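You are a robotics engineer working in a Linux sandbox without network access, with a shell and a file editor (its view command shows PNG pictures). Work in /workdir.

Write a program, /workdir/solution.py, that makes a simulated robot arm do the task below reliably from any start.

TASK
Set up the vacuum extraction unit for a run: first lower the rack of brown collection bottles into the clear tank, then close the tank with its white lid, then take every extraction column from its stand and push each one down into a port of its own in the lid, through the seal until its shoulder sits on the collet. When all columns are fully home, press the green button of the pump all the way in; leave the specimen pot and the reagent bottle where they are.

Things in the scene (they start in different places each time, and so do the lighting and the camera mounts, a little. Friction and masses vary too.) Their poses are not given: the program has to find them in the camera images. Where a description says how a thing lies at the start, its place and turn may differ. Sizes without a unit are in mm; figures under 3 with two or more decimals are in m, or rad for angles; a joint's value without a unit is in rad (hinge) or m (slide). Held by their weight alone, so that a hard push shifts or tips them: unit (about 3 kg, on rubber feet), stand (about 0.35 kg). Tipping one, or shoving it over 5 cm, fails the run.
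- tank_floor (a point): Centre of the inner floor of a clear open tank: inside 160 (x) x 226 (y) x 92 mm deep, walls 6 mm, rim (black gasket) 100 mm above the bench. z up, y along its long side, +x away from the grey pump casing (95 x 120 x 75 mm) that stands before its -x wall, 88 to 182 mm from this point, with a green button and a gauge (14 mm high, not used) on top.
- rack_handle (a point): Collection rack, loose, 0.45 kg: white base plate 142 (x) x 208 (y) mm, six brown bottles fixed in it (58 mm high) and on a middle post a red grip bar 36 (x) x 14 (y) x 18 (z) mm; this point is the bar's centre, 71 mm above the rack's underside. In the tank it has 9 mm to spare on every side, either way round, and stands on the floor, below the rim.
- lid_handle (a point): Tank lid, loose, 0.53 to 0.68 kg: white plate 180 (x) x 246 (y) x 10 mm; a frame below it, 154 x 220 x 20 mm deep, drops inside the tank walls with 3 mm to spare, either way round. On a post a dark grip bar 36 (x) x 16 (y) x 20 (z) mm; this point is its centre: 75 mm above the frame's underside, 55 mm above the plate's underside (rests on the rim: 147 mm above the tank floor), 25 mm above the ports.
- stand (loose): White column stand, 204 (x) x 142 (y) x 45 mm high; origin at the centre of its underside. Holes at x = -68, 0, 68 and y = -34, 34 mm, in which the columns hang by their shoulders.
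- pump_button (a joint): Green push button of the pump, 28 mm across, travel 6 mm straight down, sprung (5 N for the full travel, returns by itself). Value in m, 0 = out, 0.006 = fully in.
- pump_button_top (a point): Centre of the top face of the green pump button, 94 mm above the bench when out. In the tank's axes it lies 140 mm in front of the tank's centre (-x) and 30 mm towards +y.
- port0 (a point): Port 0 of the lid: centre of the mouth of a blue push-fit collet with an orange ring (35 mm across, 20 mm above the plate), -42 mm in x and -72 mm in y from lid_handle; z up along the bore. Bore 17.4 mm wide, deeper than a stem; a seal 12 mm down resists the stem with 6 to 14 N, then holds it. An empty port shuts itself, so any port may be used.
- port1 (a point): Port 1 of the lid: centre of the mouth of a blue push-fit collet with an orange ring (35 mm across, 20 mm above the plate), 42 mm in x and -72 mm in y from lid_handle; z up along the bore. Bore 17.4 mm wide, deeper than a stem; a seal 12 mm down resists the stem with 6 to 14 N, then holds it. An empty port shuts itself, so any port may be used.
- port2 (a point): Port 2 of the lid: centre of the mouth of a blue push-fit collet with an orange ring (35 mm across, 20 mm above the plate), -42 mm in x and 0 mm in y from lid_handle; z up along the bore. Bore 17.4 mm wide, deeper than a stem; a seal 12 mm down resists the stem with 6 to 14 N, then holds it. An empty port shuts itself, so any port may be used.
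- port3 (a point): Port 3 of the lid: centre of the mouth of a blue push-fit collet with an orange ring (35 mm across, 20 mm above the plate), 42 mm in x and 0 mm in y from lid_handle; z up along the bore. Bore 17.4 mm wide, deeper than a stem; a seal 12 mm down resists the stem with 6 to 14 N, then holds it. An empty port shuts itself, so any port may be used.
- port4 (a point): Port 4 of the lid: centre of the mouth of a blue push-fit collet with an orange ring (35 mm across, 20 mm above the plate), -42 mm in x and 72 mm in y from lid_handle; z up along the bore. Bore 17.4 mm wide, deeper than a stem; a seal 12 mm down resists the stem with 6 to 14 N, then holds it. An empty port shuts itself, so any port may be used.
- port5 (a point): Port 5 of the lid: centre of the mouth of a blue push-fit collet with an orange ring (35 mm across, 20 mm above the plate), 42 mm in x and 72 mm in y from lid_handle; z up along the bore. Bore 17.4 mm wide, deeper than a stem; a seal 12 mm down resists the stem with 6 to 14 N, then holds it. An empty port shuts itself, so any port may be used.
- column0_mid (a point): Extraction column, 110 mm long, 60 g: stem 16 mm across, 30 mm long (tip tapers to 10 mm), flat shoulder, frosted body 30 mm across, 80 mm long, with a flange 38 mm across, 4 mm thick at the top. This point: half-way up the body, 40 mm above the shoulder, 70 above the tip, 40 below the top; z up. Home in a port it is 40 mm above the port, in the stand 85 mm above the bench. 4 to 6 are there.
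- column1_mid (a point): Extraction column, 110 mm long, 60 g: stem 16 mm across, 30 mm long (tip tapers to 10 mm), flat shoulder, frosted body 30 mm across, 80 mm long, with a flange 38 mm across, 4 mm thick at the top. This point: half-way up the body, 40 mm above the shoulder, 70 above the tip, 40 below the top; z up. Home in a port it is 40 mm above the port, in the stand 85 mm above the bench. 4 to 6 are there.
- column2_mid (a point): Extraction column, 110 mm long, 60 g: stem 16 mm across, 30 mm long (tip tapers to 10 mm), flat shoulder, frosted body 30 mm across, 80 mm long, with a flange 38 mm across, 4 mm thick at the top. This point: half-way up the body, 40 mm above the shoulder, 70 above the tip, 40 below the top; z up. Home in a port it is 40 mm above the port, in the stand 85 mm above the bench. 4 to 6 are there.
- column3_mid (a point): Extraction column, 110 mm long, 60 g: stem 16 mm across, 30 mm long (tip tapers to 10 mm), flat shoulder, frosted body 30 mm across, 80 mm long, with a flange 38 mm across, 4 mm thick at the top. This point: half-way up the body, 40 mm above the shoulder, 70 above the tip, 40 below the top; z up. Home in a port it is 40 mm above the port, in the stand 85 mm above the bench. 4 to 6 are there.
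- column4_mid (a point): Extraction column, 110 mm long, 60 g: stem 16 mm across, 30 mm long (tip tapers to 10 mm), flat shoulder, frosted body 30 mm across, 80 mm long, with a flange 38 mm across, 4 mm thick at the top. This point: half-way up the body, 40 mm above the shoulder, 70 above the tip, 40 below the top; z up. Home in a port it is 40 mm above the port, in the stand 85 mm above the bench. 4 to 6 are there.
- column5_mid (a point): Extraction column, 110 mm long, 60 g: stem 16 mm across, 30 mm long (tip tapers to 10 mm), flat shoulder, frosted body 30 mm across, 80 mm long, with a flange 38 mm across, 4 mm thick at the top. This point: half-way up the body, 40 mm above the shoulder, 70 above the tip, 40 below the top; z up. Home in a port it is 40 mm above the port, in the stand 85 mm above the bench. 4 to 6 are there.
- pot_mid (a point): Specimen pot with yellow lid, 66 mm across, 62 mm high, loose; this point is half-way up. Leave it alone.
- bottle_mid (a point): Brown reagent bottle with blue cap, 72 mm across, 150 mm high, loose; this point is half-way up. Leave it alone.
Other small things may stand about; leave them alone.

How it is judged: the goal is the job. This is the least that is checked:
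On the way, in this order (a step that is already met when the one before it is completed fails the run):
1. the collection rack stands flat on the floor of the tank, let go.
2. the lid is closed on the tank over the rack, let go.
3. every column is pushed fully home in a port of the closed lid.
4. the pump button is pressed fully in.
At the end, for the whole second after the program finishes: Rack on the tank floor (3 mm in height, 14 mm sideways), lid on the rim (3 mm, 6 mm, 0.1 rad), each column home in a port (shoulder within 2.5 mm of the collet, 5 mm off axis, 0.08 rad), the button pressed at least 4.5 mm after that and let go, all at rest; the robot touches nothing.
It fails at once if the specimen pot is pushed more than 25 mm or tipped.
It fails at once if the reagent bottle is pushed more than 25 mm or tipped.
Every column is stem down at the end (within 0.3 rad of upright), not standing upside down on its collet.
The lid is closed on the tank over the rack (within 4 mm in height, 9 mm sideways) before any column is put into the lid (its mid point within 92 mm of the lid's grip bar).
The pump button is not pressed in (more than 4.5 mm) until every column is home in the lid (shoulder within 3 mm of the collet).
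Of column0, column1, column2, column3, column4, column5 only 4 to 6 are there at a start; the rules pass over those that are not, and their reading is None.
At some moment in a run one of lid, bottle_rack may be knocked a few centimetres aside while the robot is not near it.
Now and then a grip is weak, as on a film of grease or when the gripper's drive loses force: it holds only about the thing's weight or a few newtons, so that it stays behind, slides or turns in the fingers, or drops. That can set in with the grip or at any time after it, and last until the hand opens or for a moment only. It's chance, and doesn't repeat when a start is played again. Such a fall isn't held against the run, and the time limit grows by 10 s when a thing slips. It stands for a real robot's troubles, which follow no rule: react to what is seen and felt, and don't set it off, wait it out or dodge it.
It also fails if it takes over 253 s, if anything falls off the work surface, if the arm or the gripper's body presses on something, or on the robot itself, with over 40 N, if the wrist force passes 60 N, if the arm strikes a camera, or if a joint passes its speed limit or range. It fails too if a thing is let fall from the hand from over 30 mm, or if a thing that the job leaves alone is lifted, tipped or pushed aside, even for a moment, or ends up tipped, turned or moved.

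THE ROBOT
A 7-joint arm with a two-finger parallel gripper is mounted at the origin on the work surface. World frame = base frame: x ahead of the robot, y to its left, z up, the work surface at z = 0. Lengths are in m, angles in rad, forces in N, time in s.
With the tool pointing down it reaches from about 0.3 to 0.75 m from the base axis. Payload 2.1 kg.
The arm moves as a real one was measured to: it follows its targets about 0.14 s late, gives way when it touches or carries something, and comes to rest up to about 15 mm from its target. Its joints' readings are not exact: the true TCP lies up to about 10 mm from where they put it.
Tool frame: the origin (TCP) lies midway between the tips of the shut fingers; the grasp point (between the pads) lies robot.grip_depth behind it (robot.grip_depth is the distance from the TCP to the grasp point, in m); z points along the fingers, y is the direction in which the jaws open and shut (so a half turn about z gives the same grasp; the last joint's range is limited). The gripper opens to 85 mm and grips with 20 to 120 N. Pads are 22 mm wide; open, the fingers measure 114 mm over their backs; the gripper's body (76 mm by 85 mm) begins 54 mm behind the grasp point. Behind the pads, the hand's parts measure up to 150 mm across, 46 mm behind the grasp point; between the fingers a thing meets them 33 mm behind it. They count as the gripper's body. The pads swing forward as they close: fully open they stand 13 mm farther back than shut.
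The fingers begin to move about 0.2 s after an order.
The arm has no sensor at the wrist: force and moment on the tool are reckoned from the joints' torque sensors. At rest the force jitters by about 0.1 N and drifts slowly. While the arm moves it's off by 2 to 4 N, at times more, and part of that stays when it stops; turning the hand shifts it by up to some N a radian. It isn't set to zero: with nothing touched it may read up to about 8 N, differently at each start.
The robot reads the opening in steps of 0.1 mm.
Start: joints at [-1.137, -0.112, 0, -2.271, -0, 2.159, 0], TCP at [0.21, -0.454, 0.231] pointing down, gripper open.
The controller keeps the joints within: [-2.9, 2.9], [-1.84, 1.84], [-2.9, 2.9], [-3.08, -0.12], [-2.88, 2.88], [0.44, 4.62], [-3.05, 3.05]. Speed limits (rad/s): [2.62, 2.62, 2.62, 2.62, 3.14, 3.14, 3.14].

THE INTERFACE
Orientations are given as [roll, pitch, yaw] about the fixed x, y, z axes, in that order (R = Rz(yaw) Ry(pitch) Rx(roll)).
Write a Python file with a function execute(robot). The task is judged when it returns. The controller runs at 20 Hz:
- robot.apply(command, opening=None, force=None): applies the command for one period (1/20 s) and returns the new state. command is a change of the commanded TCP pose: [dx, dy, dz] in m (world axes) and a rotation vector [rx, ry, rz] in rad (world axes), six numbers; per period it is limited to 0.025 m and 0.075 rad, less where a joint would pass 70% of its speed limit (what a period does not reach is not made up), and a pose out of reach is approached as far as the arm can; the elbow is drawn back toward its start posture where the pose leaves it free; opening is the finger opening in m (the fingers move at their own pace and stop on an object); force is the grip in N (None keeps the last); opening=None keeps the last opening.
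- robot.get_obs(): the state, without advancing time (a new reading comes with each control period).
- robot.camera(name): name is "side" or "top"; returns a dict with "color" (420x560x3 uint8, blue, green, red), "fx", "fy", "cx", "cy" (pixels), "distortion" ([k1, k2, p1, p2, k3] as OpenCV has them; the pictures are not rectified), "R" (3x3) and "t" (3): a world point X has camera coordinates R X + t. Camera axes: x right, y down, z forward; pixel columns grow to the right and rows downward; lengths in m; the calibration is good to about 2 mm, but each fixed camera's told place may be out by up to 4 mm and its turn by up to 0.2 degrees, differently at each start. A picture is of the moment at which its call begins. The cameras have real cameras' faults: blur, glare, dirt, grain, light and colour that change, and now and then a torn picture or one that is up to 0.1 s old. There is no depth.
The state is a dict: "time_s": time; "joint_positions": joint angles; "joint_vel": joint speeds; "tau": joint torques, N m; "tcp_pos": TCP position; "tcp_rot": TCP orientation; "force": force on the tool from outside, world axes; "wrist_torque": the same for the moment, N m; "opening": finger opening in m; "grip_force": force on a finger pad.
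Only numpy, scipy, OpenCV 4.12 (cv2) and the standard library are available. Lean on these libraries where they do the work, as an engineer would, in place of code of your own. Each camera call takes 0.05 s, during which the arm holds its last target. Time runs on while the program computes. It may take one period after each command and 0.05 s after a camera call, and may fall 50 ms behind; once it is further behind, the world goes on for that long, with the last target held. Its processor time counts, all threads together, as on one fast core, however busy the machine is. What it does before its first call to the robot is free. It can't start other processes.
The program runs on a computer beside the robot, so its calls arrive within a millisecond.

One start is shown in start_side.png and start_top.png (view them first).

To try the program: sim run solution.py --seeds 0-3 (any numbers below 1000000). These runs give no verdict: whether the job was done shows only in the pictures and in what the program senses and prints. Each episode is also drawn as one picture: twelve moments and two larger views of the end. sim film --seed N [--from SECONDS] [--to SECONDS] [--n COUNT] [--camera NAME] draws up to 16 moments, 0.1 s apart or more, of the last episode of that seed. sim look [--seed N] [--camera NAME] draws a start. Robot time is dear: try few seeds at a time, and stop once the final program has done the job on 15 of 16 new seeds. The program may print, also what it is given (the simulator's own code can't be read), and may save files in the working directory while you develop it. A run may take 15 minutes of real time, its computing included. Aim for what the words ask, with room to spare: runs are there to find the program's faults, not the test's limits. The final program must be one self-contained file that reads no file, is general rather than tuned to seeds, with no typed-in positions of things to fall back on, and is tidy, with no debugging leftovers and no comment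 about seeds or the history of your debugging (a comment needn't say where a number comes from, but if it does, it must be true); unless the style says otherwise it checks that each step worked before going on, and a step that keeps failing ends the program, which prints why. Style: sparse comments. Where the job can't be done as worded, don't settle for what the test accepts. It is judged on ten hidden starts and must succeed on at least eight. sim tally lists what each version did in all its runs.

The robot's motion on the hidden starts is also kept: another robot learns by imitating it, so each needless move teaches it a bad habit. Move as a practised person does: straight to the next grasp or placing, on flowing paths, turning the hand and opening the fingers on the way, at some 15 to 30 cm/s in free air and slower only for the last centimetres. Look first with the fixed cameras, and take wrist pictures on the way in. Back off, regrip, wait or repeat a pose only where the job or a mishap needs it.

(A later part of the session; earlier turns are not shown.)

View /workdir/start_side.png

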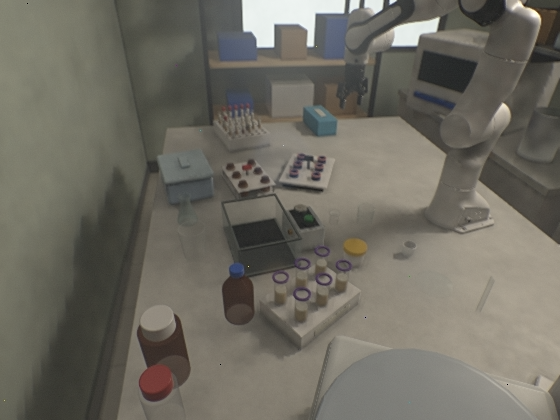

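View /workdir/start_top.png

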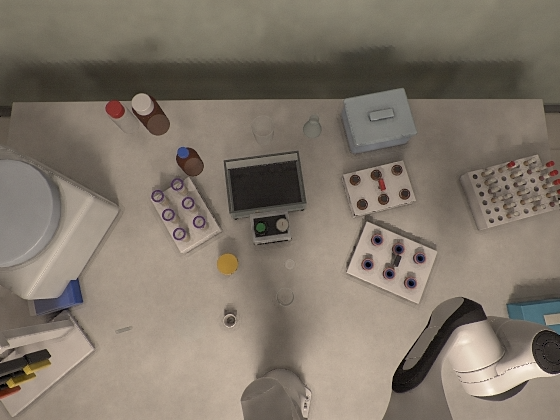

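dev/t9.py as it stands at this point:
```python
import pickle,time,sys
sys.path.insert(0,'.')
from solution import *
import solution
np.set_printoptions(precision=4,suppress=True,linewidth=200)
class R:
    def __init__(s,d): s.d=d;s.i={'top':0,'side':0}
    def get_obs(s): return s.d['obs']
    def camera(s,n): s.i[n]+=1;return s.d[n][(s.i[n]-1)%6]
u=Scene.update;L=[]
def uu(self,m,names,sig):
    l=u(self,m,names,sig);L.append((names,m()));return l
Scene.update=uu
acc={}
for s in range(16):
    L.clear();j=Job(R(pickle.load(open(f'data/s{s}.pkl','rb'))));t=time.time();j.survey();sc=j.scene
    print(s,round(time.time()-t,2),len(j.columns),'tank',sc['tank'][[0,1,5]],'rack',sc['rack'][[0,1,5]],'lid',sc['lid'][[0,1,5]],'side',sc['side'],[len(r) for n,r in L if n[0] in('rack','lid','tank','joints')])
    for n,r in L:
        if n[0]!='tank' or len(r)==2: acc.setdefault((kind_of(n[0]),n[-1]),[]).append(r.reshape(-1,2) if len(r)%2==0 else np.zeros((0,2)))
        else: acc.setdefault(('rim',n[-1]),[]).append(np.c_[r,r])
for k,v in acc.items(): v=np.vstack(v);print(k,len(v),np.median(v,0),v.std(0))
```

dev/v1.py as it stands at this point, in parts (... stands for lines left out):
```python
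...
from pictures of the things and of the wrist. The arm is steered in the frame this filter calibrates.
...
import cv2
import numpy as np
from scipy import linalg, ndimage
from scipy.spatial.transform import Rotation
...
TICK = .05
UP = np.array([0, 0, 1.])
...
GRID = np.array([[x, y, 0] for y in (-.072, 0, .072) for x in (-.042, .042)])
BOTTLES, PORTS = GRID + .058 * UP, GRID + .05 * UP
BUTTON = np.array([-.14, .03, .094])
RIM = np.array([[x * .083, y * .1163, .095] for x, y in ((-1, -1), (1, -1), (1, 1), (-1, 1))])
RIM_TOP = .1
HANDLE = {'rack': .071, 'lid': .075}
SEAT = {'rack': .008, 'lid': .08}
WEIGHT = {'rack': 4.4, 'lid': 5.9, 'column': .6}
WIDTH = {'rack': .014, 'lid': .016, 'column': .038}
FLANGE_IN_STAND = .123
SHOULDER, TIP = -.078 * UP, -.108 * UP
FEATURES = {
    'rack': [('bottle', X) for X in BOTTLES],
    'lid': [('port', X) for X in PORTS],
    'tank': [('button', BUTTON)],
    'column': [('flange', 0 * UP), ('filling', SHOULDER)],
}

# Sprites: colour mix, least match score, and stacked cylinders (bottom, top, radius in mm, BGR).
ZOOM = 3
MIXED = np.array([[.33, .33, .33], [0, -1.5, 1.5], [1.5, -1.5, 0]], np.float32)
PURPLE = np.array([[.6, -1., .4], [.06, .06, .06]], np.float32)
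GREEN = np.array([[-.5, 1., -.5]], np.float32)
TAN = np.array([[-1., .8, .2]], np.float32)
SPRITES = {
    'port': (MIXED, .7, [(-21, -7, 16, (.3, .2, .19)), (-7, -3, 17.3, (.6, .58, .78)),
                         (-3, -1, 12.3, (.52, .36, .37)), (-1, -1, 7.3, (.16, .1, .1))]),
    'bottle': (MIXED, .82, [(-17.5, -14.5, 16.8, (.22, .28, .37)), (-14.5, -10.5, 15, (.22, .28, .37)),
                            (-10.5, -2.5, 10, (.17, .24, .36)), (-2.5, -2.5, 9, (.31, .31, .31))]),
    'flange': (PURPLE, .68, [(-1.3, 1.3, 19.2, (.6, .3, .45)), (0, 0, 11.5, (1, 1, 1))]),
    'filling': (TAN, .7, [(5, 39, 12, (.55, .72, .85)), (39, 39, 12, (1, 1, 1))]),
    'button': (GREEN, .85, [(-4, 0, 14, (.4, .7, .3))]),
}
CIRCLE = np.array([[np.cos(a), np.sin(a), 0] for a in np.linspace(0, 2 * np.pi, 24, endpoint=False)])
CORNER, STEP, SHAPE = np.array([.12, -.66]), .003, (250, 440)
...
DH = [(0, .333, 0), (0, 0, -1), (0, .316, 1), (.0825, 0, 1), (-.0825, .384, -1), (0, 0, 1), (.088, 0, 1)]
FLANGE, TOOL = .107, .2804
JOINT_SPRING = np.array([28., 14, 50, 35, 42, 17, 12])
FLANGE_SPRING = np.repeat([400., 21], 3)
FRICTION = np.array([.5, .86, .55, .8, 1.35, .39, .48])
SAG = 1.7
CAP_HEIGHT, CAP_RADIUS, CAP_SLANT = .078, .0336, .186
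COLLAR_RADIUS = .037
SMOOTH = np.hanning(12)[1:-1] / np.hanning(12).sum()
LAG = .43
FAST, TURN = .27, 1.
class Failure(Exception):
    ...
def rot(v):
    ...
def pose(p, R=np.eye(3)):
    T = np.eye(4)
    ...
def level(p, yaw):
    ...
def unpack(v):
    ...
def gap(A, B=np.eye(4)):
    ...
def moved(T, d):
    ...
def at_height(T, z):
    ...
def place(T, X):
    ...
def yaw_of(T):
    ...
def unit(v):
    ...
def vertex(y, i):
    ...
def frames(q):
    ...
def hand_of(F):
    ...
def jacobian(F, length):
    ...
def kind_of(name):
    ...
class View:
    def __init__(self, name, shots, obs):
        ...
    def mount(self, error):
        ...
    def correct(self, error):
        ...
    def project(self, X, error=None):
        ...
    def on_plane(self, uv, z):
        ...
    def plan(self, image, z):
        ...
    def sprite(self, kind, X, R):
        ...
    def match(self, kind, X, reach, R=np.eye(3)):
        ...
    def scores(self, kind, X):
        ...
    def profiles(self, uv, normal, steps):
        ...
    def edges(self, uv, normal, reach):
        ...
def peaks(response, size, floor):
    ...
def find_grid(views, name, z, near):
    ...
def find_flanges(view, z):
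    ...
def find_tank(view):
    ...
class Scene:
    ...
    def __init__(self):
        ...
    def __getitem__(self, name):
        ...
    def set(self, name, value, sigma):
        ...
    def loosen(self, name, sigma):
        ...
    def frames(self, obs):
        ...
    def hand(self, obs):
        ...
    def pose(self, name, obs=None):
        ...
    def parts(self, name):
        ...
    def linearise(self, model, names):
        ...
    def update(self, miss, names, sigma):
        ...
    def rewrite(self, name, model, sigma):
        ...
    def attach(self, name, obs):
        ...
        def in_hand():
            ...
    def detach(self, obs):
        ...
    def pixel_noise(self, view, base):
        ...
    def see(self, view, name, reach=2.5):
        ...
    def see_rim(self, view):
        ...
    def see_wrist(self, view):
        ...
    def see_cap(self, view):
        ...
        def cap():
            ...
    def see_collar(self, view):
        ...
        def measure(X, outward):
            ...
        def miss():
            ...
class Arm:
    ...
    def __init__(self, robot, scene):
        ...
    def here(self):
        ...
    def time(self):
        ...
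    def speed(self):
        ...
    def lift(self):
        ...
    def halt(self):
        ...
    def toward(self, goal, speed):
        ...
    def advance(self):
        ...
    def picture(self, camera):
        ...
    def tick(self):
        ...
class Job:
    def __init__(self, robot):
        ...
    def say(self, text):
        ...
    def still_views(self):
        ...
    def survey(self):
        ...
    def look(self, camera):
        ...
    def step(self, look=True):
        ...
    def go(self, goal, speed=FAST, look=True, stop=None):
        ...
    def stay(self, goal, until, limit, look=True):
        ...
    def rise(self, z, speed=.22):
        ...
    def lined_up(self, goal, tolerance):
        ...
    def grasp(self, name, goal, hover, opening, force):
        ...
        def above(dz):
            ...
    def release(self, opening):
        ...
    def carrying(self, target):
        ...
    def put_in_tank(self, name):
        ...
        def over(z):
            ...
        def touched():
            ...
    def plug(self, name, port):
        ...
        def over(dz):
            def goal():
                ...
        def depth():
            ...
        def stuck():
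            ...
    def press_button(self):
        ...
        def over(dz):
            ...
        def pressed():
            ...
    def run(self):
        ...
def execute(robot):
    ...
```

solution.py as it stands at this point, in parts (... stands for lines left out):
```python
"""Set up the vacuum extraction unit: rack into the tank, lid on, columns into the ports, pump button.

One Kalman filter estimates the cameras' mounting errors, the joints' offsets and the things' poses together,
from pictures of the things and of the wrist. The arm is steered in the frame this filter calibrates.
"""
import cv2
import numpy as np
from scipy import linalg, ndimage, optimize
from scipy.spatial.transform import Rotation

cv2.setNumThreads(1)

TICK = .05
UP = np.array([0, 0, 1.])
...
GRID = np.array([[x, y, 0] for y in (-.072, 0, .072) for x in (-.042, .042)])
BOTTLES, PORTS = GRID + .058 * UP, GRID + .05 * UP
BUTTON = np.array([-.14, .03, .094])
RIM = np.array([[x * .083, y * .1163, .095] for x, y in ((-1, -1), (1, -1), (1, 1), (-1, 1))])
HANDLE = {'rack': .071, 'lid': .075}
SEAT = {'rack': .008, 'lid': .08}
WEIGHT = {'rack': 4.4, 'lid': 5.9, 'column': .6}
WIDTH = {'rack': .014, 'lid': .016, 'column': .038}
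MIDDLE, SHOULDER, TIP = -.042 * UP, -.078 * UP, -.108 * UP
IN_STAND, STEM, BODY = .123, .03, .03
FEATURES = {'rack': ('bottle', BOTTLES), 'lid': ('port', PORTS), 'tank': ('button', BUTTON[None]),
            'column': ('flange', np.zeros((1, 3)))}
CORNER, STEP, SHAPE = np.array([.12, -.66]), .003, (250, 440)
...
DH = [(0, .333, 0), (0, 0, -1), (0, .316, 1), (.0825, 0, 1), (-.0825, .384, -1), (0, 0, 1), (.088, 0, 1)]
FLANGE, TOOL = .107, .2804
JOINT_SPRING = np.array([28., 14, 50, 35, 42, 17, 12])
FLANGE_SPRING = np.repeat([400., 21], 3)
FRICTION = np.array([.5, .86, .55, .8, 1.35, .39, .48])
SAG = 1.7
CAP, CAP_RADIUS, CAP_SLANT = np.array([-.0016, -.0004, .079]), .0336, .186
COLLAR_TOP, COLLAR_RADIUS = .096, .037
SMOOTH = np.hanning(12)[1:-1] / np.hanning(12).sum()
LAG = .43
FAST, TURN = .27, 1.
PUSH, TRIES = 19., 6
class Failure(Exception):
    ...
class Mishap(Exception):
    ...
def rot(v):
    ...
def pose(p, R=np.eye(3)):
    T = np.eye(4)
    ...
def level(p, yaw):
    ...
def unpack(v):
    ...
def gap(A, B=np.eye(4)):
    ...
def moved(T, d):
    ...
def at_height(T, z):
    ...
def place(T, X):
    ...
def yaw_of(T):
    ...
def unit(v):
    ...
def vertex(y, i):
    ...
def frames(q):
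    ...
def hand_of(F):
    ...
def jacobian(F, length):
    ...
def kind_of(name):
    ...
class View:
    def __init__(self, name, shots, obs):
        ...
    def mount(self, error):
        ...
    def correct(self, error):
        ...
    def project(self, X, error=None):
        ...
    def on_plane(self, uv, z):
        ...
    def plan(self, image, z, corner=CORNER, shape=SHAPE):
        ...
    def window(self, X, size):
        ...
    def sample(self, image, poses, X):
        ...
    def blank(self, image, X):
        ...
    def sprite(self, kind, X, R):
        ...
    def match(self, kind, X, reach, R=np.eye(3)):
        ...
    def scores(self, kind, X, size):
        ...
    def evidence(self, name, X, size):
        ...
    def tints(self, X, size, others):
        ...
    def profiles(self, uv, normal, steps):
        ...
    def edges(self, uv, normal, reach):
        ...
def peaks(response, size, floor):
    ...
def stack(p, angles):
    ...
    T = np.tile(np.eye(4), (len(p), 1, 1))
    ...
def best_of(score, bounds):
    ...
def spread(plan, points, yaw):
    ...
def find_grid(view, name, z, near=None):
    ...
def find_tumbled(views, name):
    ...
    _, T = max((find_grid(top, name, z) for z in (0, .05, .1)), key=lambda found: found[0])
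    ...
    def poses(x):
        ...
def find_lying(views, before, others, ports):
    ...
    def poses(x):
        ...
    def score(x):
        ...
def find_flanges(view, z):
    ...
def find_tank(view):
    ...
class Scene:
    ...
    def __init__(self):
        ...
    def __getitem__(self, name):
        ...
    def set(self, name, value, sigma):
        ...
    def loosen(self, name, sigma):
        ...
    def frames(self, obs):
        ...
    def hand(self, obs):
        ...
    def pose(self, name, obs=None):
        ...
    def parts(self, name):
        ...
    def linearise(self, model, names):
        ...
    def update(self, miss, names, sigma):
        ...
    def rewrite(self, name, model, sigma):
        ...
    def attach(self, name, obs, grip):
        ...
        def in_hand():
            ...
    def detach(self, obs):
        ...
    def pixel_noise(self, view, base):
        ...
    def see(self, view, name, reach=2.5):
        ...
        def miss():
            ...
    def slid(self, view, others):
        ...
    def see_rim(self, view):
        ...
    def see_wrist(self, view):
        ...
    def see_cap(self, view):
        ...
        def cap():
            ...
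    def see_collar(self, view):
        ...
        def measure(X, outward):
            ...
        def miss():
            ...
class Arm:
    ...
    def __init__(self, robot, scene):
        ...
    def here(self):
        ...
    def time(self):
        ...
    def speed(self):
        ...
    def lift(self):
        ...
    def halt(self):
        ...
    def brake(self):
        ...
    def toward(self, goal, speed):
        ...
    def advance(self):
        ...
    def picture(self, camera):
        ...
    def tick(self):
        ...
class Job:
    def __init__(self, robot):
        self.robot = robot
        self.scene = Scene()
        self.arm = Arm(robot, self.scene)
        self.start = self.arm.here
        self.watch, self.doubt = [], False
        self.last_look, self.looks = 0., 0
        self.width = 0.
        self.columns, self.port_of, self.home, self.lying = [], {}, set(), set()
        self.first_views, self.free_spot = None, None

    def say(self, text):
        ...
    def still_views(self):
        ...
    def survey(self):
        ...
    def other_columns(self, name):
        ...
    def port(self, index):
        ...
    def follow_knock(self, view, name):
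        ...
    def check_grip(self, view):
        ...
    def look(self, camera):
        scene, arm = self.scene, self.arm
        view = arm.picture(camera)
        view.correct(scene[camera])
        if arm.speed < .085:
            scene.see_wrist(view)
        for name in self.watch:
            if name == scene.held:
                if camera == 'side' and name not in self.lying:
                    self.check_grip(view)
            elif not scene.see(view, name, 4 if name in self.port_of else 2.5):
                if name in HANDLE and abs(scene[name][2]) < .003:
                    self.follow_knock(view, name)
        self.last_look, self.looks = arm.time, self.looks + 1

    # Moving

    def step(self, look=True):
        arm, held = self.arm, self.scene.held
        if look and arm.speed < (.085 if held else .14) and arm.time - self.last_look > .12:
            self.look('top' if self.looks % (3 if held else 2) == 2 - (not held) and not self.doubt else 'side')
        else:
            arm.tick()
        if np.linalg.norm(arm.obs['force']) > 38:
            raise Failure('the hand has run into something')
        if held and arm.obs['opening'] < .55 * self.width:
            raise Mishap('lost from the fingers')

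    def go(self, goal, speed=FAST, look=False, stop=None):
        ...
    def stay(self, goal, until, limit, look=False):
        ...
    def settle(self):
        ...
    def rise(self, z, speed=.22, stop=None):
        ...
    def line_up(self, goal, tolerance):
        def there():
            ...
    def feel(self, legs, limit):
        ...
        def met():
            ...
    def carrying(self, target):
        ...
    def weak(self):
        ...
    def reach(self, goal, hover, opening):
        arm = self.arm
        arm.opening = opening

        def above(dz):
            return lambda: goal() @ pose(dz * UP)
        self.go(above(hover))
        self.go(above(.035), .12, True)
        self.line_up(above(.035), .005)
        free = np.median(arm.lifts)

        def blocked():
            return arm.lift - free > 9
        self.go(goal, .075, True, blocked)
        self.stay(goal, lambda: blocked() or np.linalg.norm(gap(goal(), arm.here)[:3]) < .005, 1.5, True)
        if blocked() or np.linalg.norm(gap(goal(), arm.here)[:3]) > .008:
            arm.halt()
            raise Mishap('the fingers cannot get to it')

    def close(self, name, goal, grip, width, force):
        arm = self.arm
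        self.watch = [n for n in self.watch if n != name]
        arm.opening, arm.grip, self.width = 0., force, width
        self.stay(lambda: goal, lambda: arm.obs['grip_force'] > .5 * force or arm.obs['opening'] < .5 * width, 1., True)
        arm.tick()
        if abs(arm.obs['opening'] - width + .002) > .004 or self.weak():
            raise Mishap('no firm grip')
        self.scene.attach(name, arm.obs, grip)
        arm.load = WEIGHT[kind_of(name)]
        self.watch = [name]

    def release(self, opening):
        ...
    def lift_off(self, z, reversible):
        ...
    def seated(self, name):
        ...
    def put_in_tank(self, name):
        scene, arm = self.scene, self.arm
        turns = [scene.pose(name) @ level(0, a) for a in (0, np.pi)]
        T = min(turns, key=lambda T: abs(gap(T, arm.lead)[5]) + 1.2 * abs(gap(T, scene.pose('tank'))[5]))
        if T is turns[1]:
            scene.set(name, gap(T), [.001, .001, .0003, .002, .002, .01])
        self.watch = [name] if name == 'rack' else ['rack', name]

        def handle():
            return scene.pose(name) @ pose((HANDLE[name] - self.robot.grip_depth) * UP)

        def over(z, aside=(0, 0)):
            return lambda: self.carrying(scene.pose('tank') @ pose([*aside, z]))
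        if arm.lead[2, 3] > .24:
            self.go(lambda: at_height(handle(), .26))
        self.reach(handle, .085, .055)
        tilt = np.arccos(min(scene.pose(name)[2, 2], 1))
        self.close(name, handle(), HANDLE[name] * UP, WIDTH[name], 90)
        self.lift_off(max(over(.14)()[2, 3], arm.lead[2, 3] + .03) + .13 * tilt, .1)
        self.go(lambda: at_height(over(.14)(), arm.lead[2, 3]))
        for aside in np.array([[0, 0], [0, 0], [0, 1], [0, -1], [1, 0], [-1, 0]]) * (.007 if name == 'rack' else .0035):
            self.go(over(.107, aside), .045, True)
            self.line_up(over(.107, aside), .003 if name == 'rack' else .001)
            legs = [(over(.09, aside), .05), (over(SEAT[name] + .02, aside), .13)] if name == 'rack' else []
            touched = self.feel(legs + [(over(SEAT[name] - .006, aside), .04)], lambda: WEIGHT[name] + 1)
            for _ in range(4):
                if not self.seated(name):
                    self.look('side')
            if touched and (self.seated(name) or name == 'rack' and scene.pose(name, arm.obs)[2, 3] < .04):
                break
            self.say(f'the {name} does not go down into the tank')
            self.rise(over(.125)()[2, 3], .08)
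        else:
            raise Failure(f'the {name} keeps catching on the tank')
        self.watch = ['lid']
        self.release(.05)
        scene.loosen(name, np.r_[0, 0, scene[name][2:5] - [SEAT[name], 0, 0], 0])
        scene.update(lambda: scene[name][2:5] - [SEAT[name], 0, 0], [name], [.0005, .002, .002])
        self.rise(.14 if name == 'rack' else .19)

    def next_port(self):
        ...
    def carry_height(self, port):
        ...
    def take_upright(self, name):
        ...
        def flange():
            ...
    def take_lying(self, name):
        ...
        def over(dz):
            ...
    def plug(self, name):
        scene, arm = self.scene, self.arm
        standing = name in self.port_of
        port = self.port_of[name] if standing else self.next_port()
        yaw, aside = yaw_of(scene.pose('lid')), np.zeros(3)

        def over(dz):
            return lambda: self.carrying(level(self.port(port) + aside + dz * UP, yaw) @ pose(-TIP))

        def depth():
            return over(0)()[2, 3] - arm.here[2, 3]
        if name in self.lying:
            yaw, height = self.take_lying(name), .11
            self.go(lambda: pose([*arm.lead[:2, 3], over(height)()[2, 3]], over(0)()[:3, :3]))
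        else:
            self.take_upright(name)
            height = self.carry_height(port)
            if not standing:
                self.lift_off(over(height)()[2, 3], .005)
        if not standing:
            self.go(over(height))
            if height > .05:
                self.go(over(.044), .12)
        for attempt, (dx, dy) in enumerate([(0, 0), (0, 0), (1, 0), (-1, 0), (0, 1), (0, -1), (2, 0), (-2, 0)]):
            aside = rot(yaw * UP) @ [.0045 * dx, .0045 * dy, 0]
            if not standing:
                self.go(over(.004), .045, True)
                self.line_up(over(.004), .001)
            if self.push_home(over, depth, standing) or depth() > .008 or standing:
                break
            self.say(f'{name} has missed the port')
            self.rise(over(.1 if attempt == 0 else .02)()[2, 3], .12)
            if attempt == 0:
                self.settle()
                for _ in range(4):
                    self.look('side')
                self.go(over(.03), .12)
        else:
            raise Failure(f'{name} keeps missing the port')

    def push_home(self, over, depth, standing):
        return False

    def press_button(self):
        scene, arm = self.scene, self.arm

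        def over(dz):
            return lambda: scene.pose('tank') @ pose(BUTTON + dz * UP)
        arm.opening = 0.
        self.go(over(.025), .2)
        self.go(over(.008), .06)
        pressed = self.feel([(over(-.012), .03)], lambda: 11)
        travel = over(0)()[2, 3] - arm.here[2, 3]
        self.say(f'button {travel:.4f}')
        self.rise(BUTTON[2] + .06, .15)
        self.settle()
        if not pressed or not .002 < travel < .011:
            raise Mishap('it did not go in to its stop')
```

```bash
cd /workdir; python3 - <<'E'
s=open('solution.py').read()
def rep(a,b):
    global s
    assert s.count(a)==1,(s.count(a),a)
    s=s.replace(a,b)
def between(a,b,new):
    global s
    i=s.index(a);j=s.index(b,i) if b else len(s);s=s[:i]+new+s[j:]
rep("""            self.look('top' if self.looks % (3 if held else 2) == 2 - (not held) and not self.doubt else 'side')
""","""            self.look('top' if self.side_looks >= (3 if held else 1) and not self.doubt else 'side')
""")
rep("self.last_look, self.looks = arm.time, self.looks + 1","""self.last_look = arm.time
        self.side_looks = self.side_looks + 1 if camera == 'side' else 0""")
rep("self.last_look, self.looks = 0., 0\n        self.width = 0.","self.last_look, self.side_looks = 0., 0\n        self.width, self.rest = 0., None")
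rep("""    def step(self, look=True):
        arm, held = self.arm, self.scene.held
""","""    def step(self, look):
        arm, held = self.arm, self.scene.held
""")
rep("""        self.go(above(hover))
""","""        self.go(above(hover))
        self.side_looks, self.doubt = 0, True
""")
rep("""        self.last_look = arm.time
""","""        self.last_look, self.doubt = arm.time, self.doubt and scene.held is not None
""")
rep("""        self.scene.attach(name, arm.obs, grip)
""","""        self.rest = self.scene[name]
        self.scene.attach(name, arm.obs, grip)
""")
between("        turns = [scene.pose","        self.watch = [name] if","""        turns = [scene.pose(name) @ level(0, a) for a in (0, np.pi)]
        turn = min(turns, key=lambda T: abs(gap(T, arm.lead)[5]) + 1.2 * abs(gap(T, scene.pose('tank'))[5]))
        scene.x[scene.part[name]] = gap(turn)
""")
between("        for attempt, (dx, dy)","    def press_button","""        for attempt, step in enumerate([(0, 0), (0, 0), (1, 0), (-1, 0), (0, 1), (0, -1), (2, 0), (-2, 0)]):
            aside = rot(yaw * UP) @ [*step, 0] * .0045
            if not standing:
                self.go(over(.004), .045, True)
                self.line_up(over(.004), .001)
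            arm.firm, arm.unloaded = np.array([0, 0, 1, .5, .5, 1]), np.mean(arm.lifts)
            firm = self.feel([(over(-max(.008, depth())), .035), (over(-STEM - .0035), .05)],
                             lambda: PUSH if depth() > .005 or attempt == 1 else 7)
            arm.unloaded = None
            self.say(f'{name} depth {depth():.4f} {firm} {gap(over(-.03)(), arm.here).round(4)}')
            if depth() > .008 or standing:
                break
            self.say(f'{name} has missed the port')
            arm.firm[:] = 1
            self.rise(over(.02 if attempt else .1)()[2, 3], .12)
            if not attempt:
                self.settle()
                for _ in range(4):
                    self.look('side')
                self.go(over(.03), .12)
        else:
            raise Failure(f'{name} keeps missing the port')
        sure = firm and abs(depth() - STEM) < .003 and not aside.any() and name not in self.lying
        self.let_go_in_port(name, port, firm, sure)

    def let_go_in_port(self, name, port, firm, sure):
        scene, arm = self.scene, self.arm
        if sure:
            scene.update(lambda: place(scene.pose(name, arm.obs), SHOULDER) - self.port(port), [name, 'joints', 'lid'], .001)
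        self.release(.046 if name in self.lying else .058)
        self.port_of[name] = port
        if name in self.lying:
            self.lying.remove(name)
            back = arm.lead @ pose(.06 * UP)
            self.go(lambda: back, .12)
            self.rise(.28)
            self.go(lambda: level([*self.port(port)[:2], .28], yaw_of(scene.pose('lid'))))
        if sure:
            self.stand_in_port(name, 0, .015)
            self.rise(.245)
        elif not self.inspect(name):
            raise Mishap('it is not in the port')
        if firm and not self.proud(name):
            self.home.add(name)
        else:
            self.say(f'{name} is not home yet')

    def stand_in_port(self, name, proud, tilt):
        scene, mouth = self.scene, self.port(self.port_of[name])
        scene.set(name, gap(pose(mouth - SHOULDER + proud * UP)), [.02, .02, .008, .015, tilt, .001])
        scene.update(lambda: (place(scene.pose(name), SHOULDER) - self.port(self.port_of[name]))[:2], [name, 'lid'], .0007)

    def proud(self, name):
        return (place(self.scene.pose(name), SHOULDER) - self.port(self.port_of[name]))[2] > .004

    def inspect(self, name):
        \"\"\"Rise clear of a column in a port and measure how it stands.\"\"\"
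        self.rise(.278)
        self.settle()
        for _ in range(3):
            self.stand_in_port(name, .008, .1)
            if self.scene.see(self.arm.picture('side'), name, 7):
                return True
        return False

""")
rep("""        arm.opening = 0.
        self.go(over(.025), .2)
        self.go(over(.008), .06)
""","""        self.watch = list(self.port_of)[-2:]
        self.go(over(.15))
        arm.opening = 0.
        self.go(over(.035), .18)
        self.go(over(.008), .06, True)
        if any(self.proud(c) for c in self.columns):
            self.rise(.28)
            return False
""")
rep("""            raise Mishap('it did not go in to its stop')
""",'''            self.say('the button did not go in to its stop')
            return False
        return True

    # Finding a thing again

    def recover(self, name):
        scene, arm = self.scene, self.arm
        arm.brake()
        arm.unloaded = None
        rest = self.rest if scene.held else scene[name]
        scene.held, self.watch = None, []
        self.release(.055)
        scene.set(name, rest, [.003, .003, .0004, .002, .002, .03])
        if name in self.port_of:
            if self.inspect(name):
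                return
            del self.port_of[name]
        elif name not in self.lying and np.linalg.norm(arm.lead[:2, 3] - rest[:2]) < .03 and rest[2] < IN_STAND + .003:
            self.rise(rest[2] + (.14 if name in HANDLE else .06))
            self.settle()
            for _ in range(3):
                view = arm.picture('side')
                if scene.see(view, name, 3) or name in HANDLE and self.follow_knock(view, name) and scene.see(view, name):
                    return
        self.say(f'standing back to look for {name}')
        self.rise(.28)
        self.go(lambda: level([*arm.lead[:2, 3], .28], np.arctan2(*arm.lead[1::-1, 3]) / 2 + yaw_of(arm.lead) / 2))
        self.go(lambda: at_height(self.start, .28))
        self.settle()
        last = None
        for _ in range(10):
            found = (self.find_large if name in HANDLE else self.find_column)(name, self.still_views())
            if found is not None and last is not None and np.linalg.norm(found - last) < .004:
                arm.obs = self.robot.get_obs()
                return
            last = found
        raise Failure(f'cannot find {name} at rest')

    def find_large(self, name, views):
        scene = self.scene
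        scene.loosen('tank', [.002, .002, 0, 0, 0, .01])
        for view in views:
            scene.see(view, 'tank', 4)
            scene.see_rim(view)
        score, T = find_tumbled(views, name)
        self.say(f'tumbled {score:.1f} {gap(T).round(3)}')
        if score < 4:
            return None
        scene.set(name, gap(T), [.005, .005, .008, .06, .06, .04])
        for view in views * 2:
            scene.see(view, name, 3)
        for z in (0, SEAT[name]):
            if abs(scene[name][2] - z) < .005 and abs(scene[name][3:5]).max() < .04:
                scene.update(lambda: scene[name][2:5] - [z, 0, 0], [name], [.0004, .002, .002])
        return scene[name][:3]

    def find_column(self, name, views):
        scene, (top, side) = self.scene, views
        for other in self.columns:
            if other != name and other not in self.port_of:
                scene.loosen(other, [.003, .003, 0, 0, 0, 0])
                scene.see(top, other, 4)
        known = self.other_columns(name)
        self.port_of.pop(name, None)
        self.lying.discard(name)
        for p in find_flanges(top, IN_STAND):
            if all(np.linalg.norm(top.project([p, T[:3, 3]]).T @ [1, -1]) > 6 for T in known):
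                scene.set(name, gap(pose(p)), [.003, .003, .0005, .006, .006, .001])
                if scene.see(top, name) and scene.see(side, name, 2):
                    return scene[name][:3]
        free = set(range(6)) - set(self.port_of.values())
        for port in free:
            self.port_of[name] = port
            self.stand_in_port(name, .012, .08)
            if scene.see(top, name, 4) and scene.see(side, name, 5):
                return scene[name][:3]
            del self.port_of[name]
        score, T = find_lying(views, self.first_views, known, [self.port(i) for i in range(6)])
        self.say(f'lying {score:.1f} {place(T, MIDDLE).round(4)} {T[:3, 2].round(3)}')
        if score < 3:
            return None
        self.lying.add(name)
        scene.set(name, gap(T), np.full(6, .002))
        return place(T, MIDDLE)

    def next_step(self):
        for name in HANDLE:
            if not self.seated(name):
                return name
        self.home = {c for c in self.home if not self.proud(c)}
        left = [c for c in self.columns if c not in self.home]
        return min(left, key=lambda c: (c not in self.port_of, c not in self.lying, self.scene[c][1]), default='button')

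    def run(self):
        self.survey()
        tries = collections.Counter()
        while True:
            name = self.next_step()
            tries[name] += 1
            if tries[name] > TRIES:
                raise Failure(f'{name}: still not done after {TRIES} tries')
            try:
                if name in HANDLE:
                    self.put_in_tank(name)
                elif name != 'button':
                    self.plug(name)
                elif self.press_button():
                    return
            except Mishap as reason:
                self.say(f'{name}: {reason}')
                self.recover(name)


def execute(robot):
    job = Job(robot)
    try:
        job.run()
        job.say('done')
    except Failure as reason:
        job.say(f'stopped: {reason}')
''')
rep("import cv2\n","import collections\n\nimport cv2\n")
open('solution.py','w').write(s)
E
python3 dev/t9.py | cut -c1-150 | head -17
cat > dev/t17.py <<'E'
exec(open('dev/t9.py').read().split('u=Scene.update')[0])
for s in range(0,16):
    j=Job(R(pickle.load(open(f'data/s{s}.pkl','rb'))));j.survey();S=j.scene;V=j.still_views();out=[]
    for n in HANDLE:
        g=find_grid(V[0],n,0)[0]
        sc,T=find_grid(V[1],n,0,S[n][:2]+.04);t=time.time();s2,T2=find_tumbled(V,n);t=time.time()-t
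        d=gap(T,S.pose(n));d2=gap(T2,S.pose(n))
        out.append('%s top %.1f side %.1f %s see %d tumb %.1f %s %s %.2f'%(n,g,sc,(d[:2]*1e3).round(),S.see(V[1],n),s2,(d2[:3]*1e3).round(),d2[3:5].round(2),t))
    print(s,' | '.join(out))
E
python3 dev/t17.py
```

```text
Traceback (most recent call last):
  File "/workdir/dev/t9.py", line 16, in <module>
    L.clear();j=Job(R(pickle.load(open(f'data/s{s}.pkl','rb'))));t=time.time();j.survey();sc=j.scene
                                                                               ~~~~~~~~^^
  File "/workdir/solution.py", line 698, in survey
    tank, flanges = find_tank(top), find_flanges(top, IN_STAND)
                    ~~~~~~~~~^^^^^
  File "/workdir/solution.py", line 368, in find_tank
    uv, score = view.match('button', np.append(p, BUTTON[2]), 3)
                ~~~~~~~~~~^^^^^^^^^^^^^^^^^^^^^^^^^^^^^^^^^^^^^^
  File "/workdir/solution.py", line 198, in match
    art, uv, low = self.sprite(kind, X, R)
                   ~~~~~~~~~~~^^^^^^^^^^^^
  File "/workdir/solution.py", line 183, in sprite
    mix, _, layers = SPRITES[kind]
                     ^^^^^^^
NameError: name 'SPRITES' is not defined
Traceback (most recent call last):
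  File "/workdir/dev/t17.py", line 3, in <module>
    j=Job(R(pickle.load(open(f'data/s{s}.pkl','rb'))));j.survey();S=j.scene;V=j.still_views();out=[]
                                                       ~~~~~~~~^^
  File "/workdir/solution.py", line 698, in survey
    tank, flanges = find_tank(top), find_flanges(top, IN_STAND)
                    ~~~~~~~~~^^^^^
  File "/workdir/solution.py", line 368, in find_tank
    uv, score = view.match('button', np.append(p, BUTTON[2]), 3)
                ~~~~~~~~~~^^^^^^^^^^^^^^^^^^^^^^^^^^^^^^^^^^^^^^
  File "/workdir/solution.py", line 198, in match
    art, uv, low = self.sprite(kind, X, R)
                   ~~~~~~~~~~~^^^^^^^^^^^^
  File "/workdir/solution.py", line 183, in sprite
    mix, _, layers = SPRITES[kind]
                     ^^^^^^^
NameError: name 'SPRITES' is not defined
```

```bash
cd /workdir; python3 - <<'E'
s=open('solution.py').read();o=open('dev/v1.py').read()
blk=o[o.index('# Sprites'):o.index("    'filling'")].replace("TAN = np.array([[-1., .8, .2]], np.float32)\n","")
print(s[s.index('MIDDLE,'):s.index('# Arm')])
E
```

```text
MIDDLE, SHOULDER, TIP = -.042 * UP, -.078 * UP, -.108 * UP
IN_STAND, STEM, BODY = .123, .03, .03
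FEATURES = {'rack': ('bottle', BOTTLES), 'lid': ('port', PORTS), 'tank': ('button', BUTTON[None]),
            'column': ('flange', np.zeros((1, 3)))}
CORNER, STEP, SHAPE = np.array([.12, -.66]), .003, (250, 440)
```

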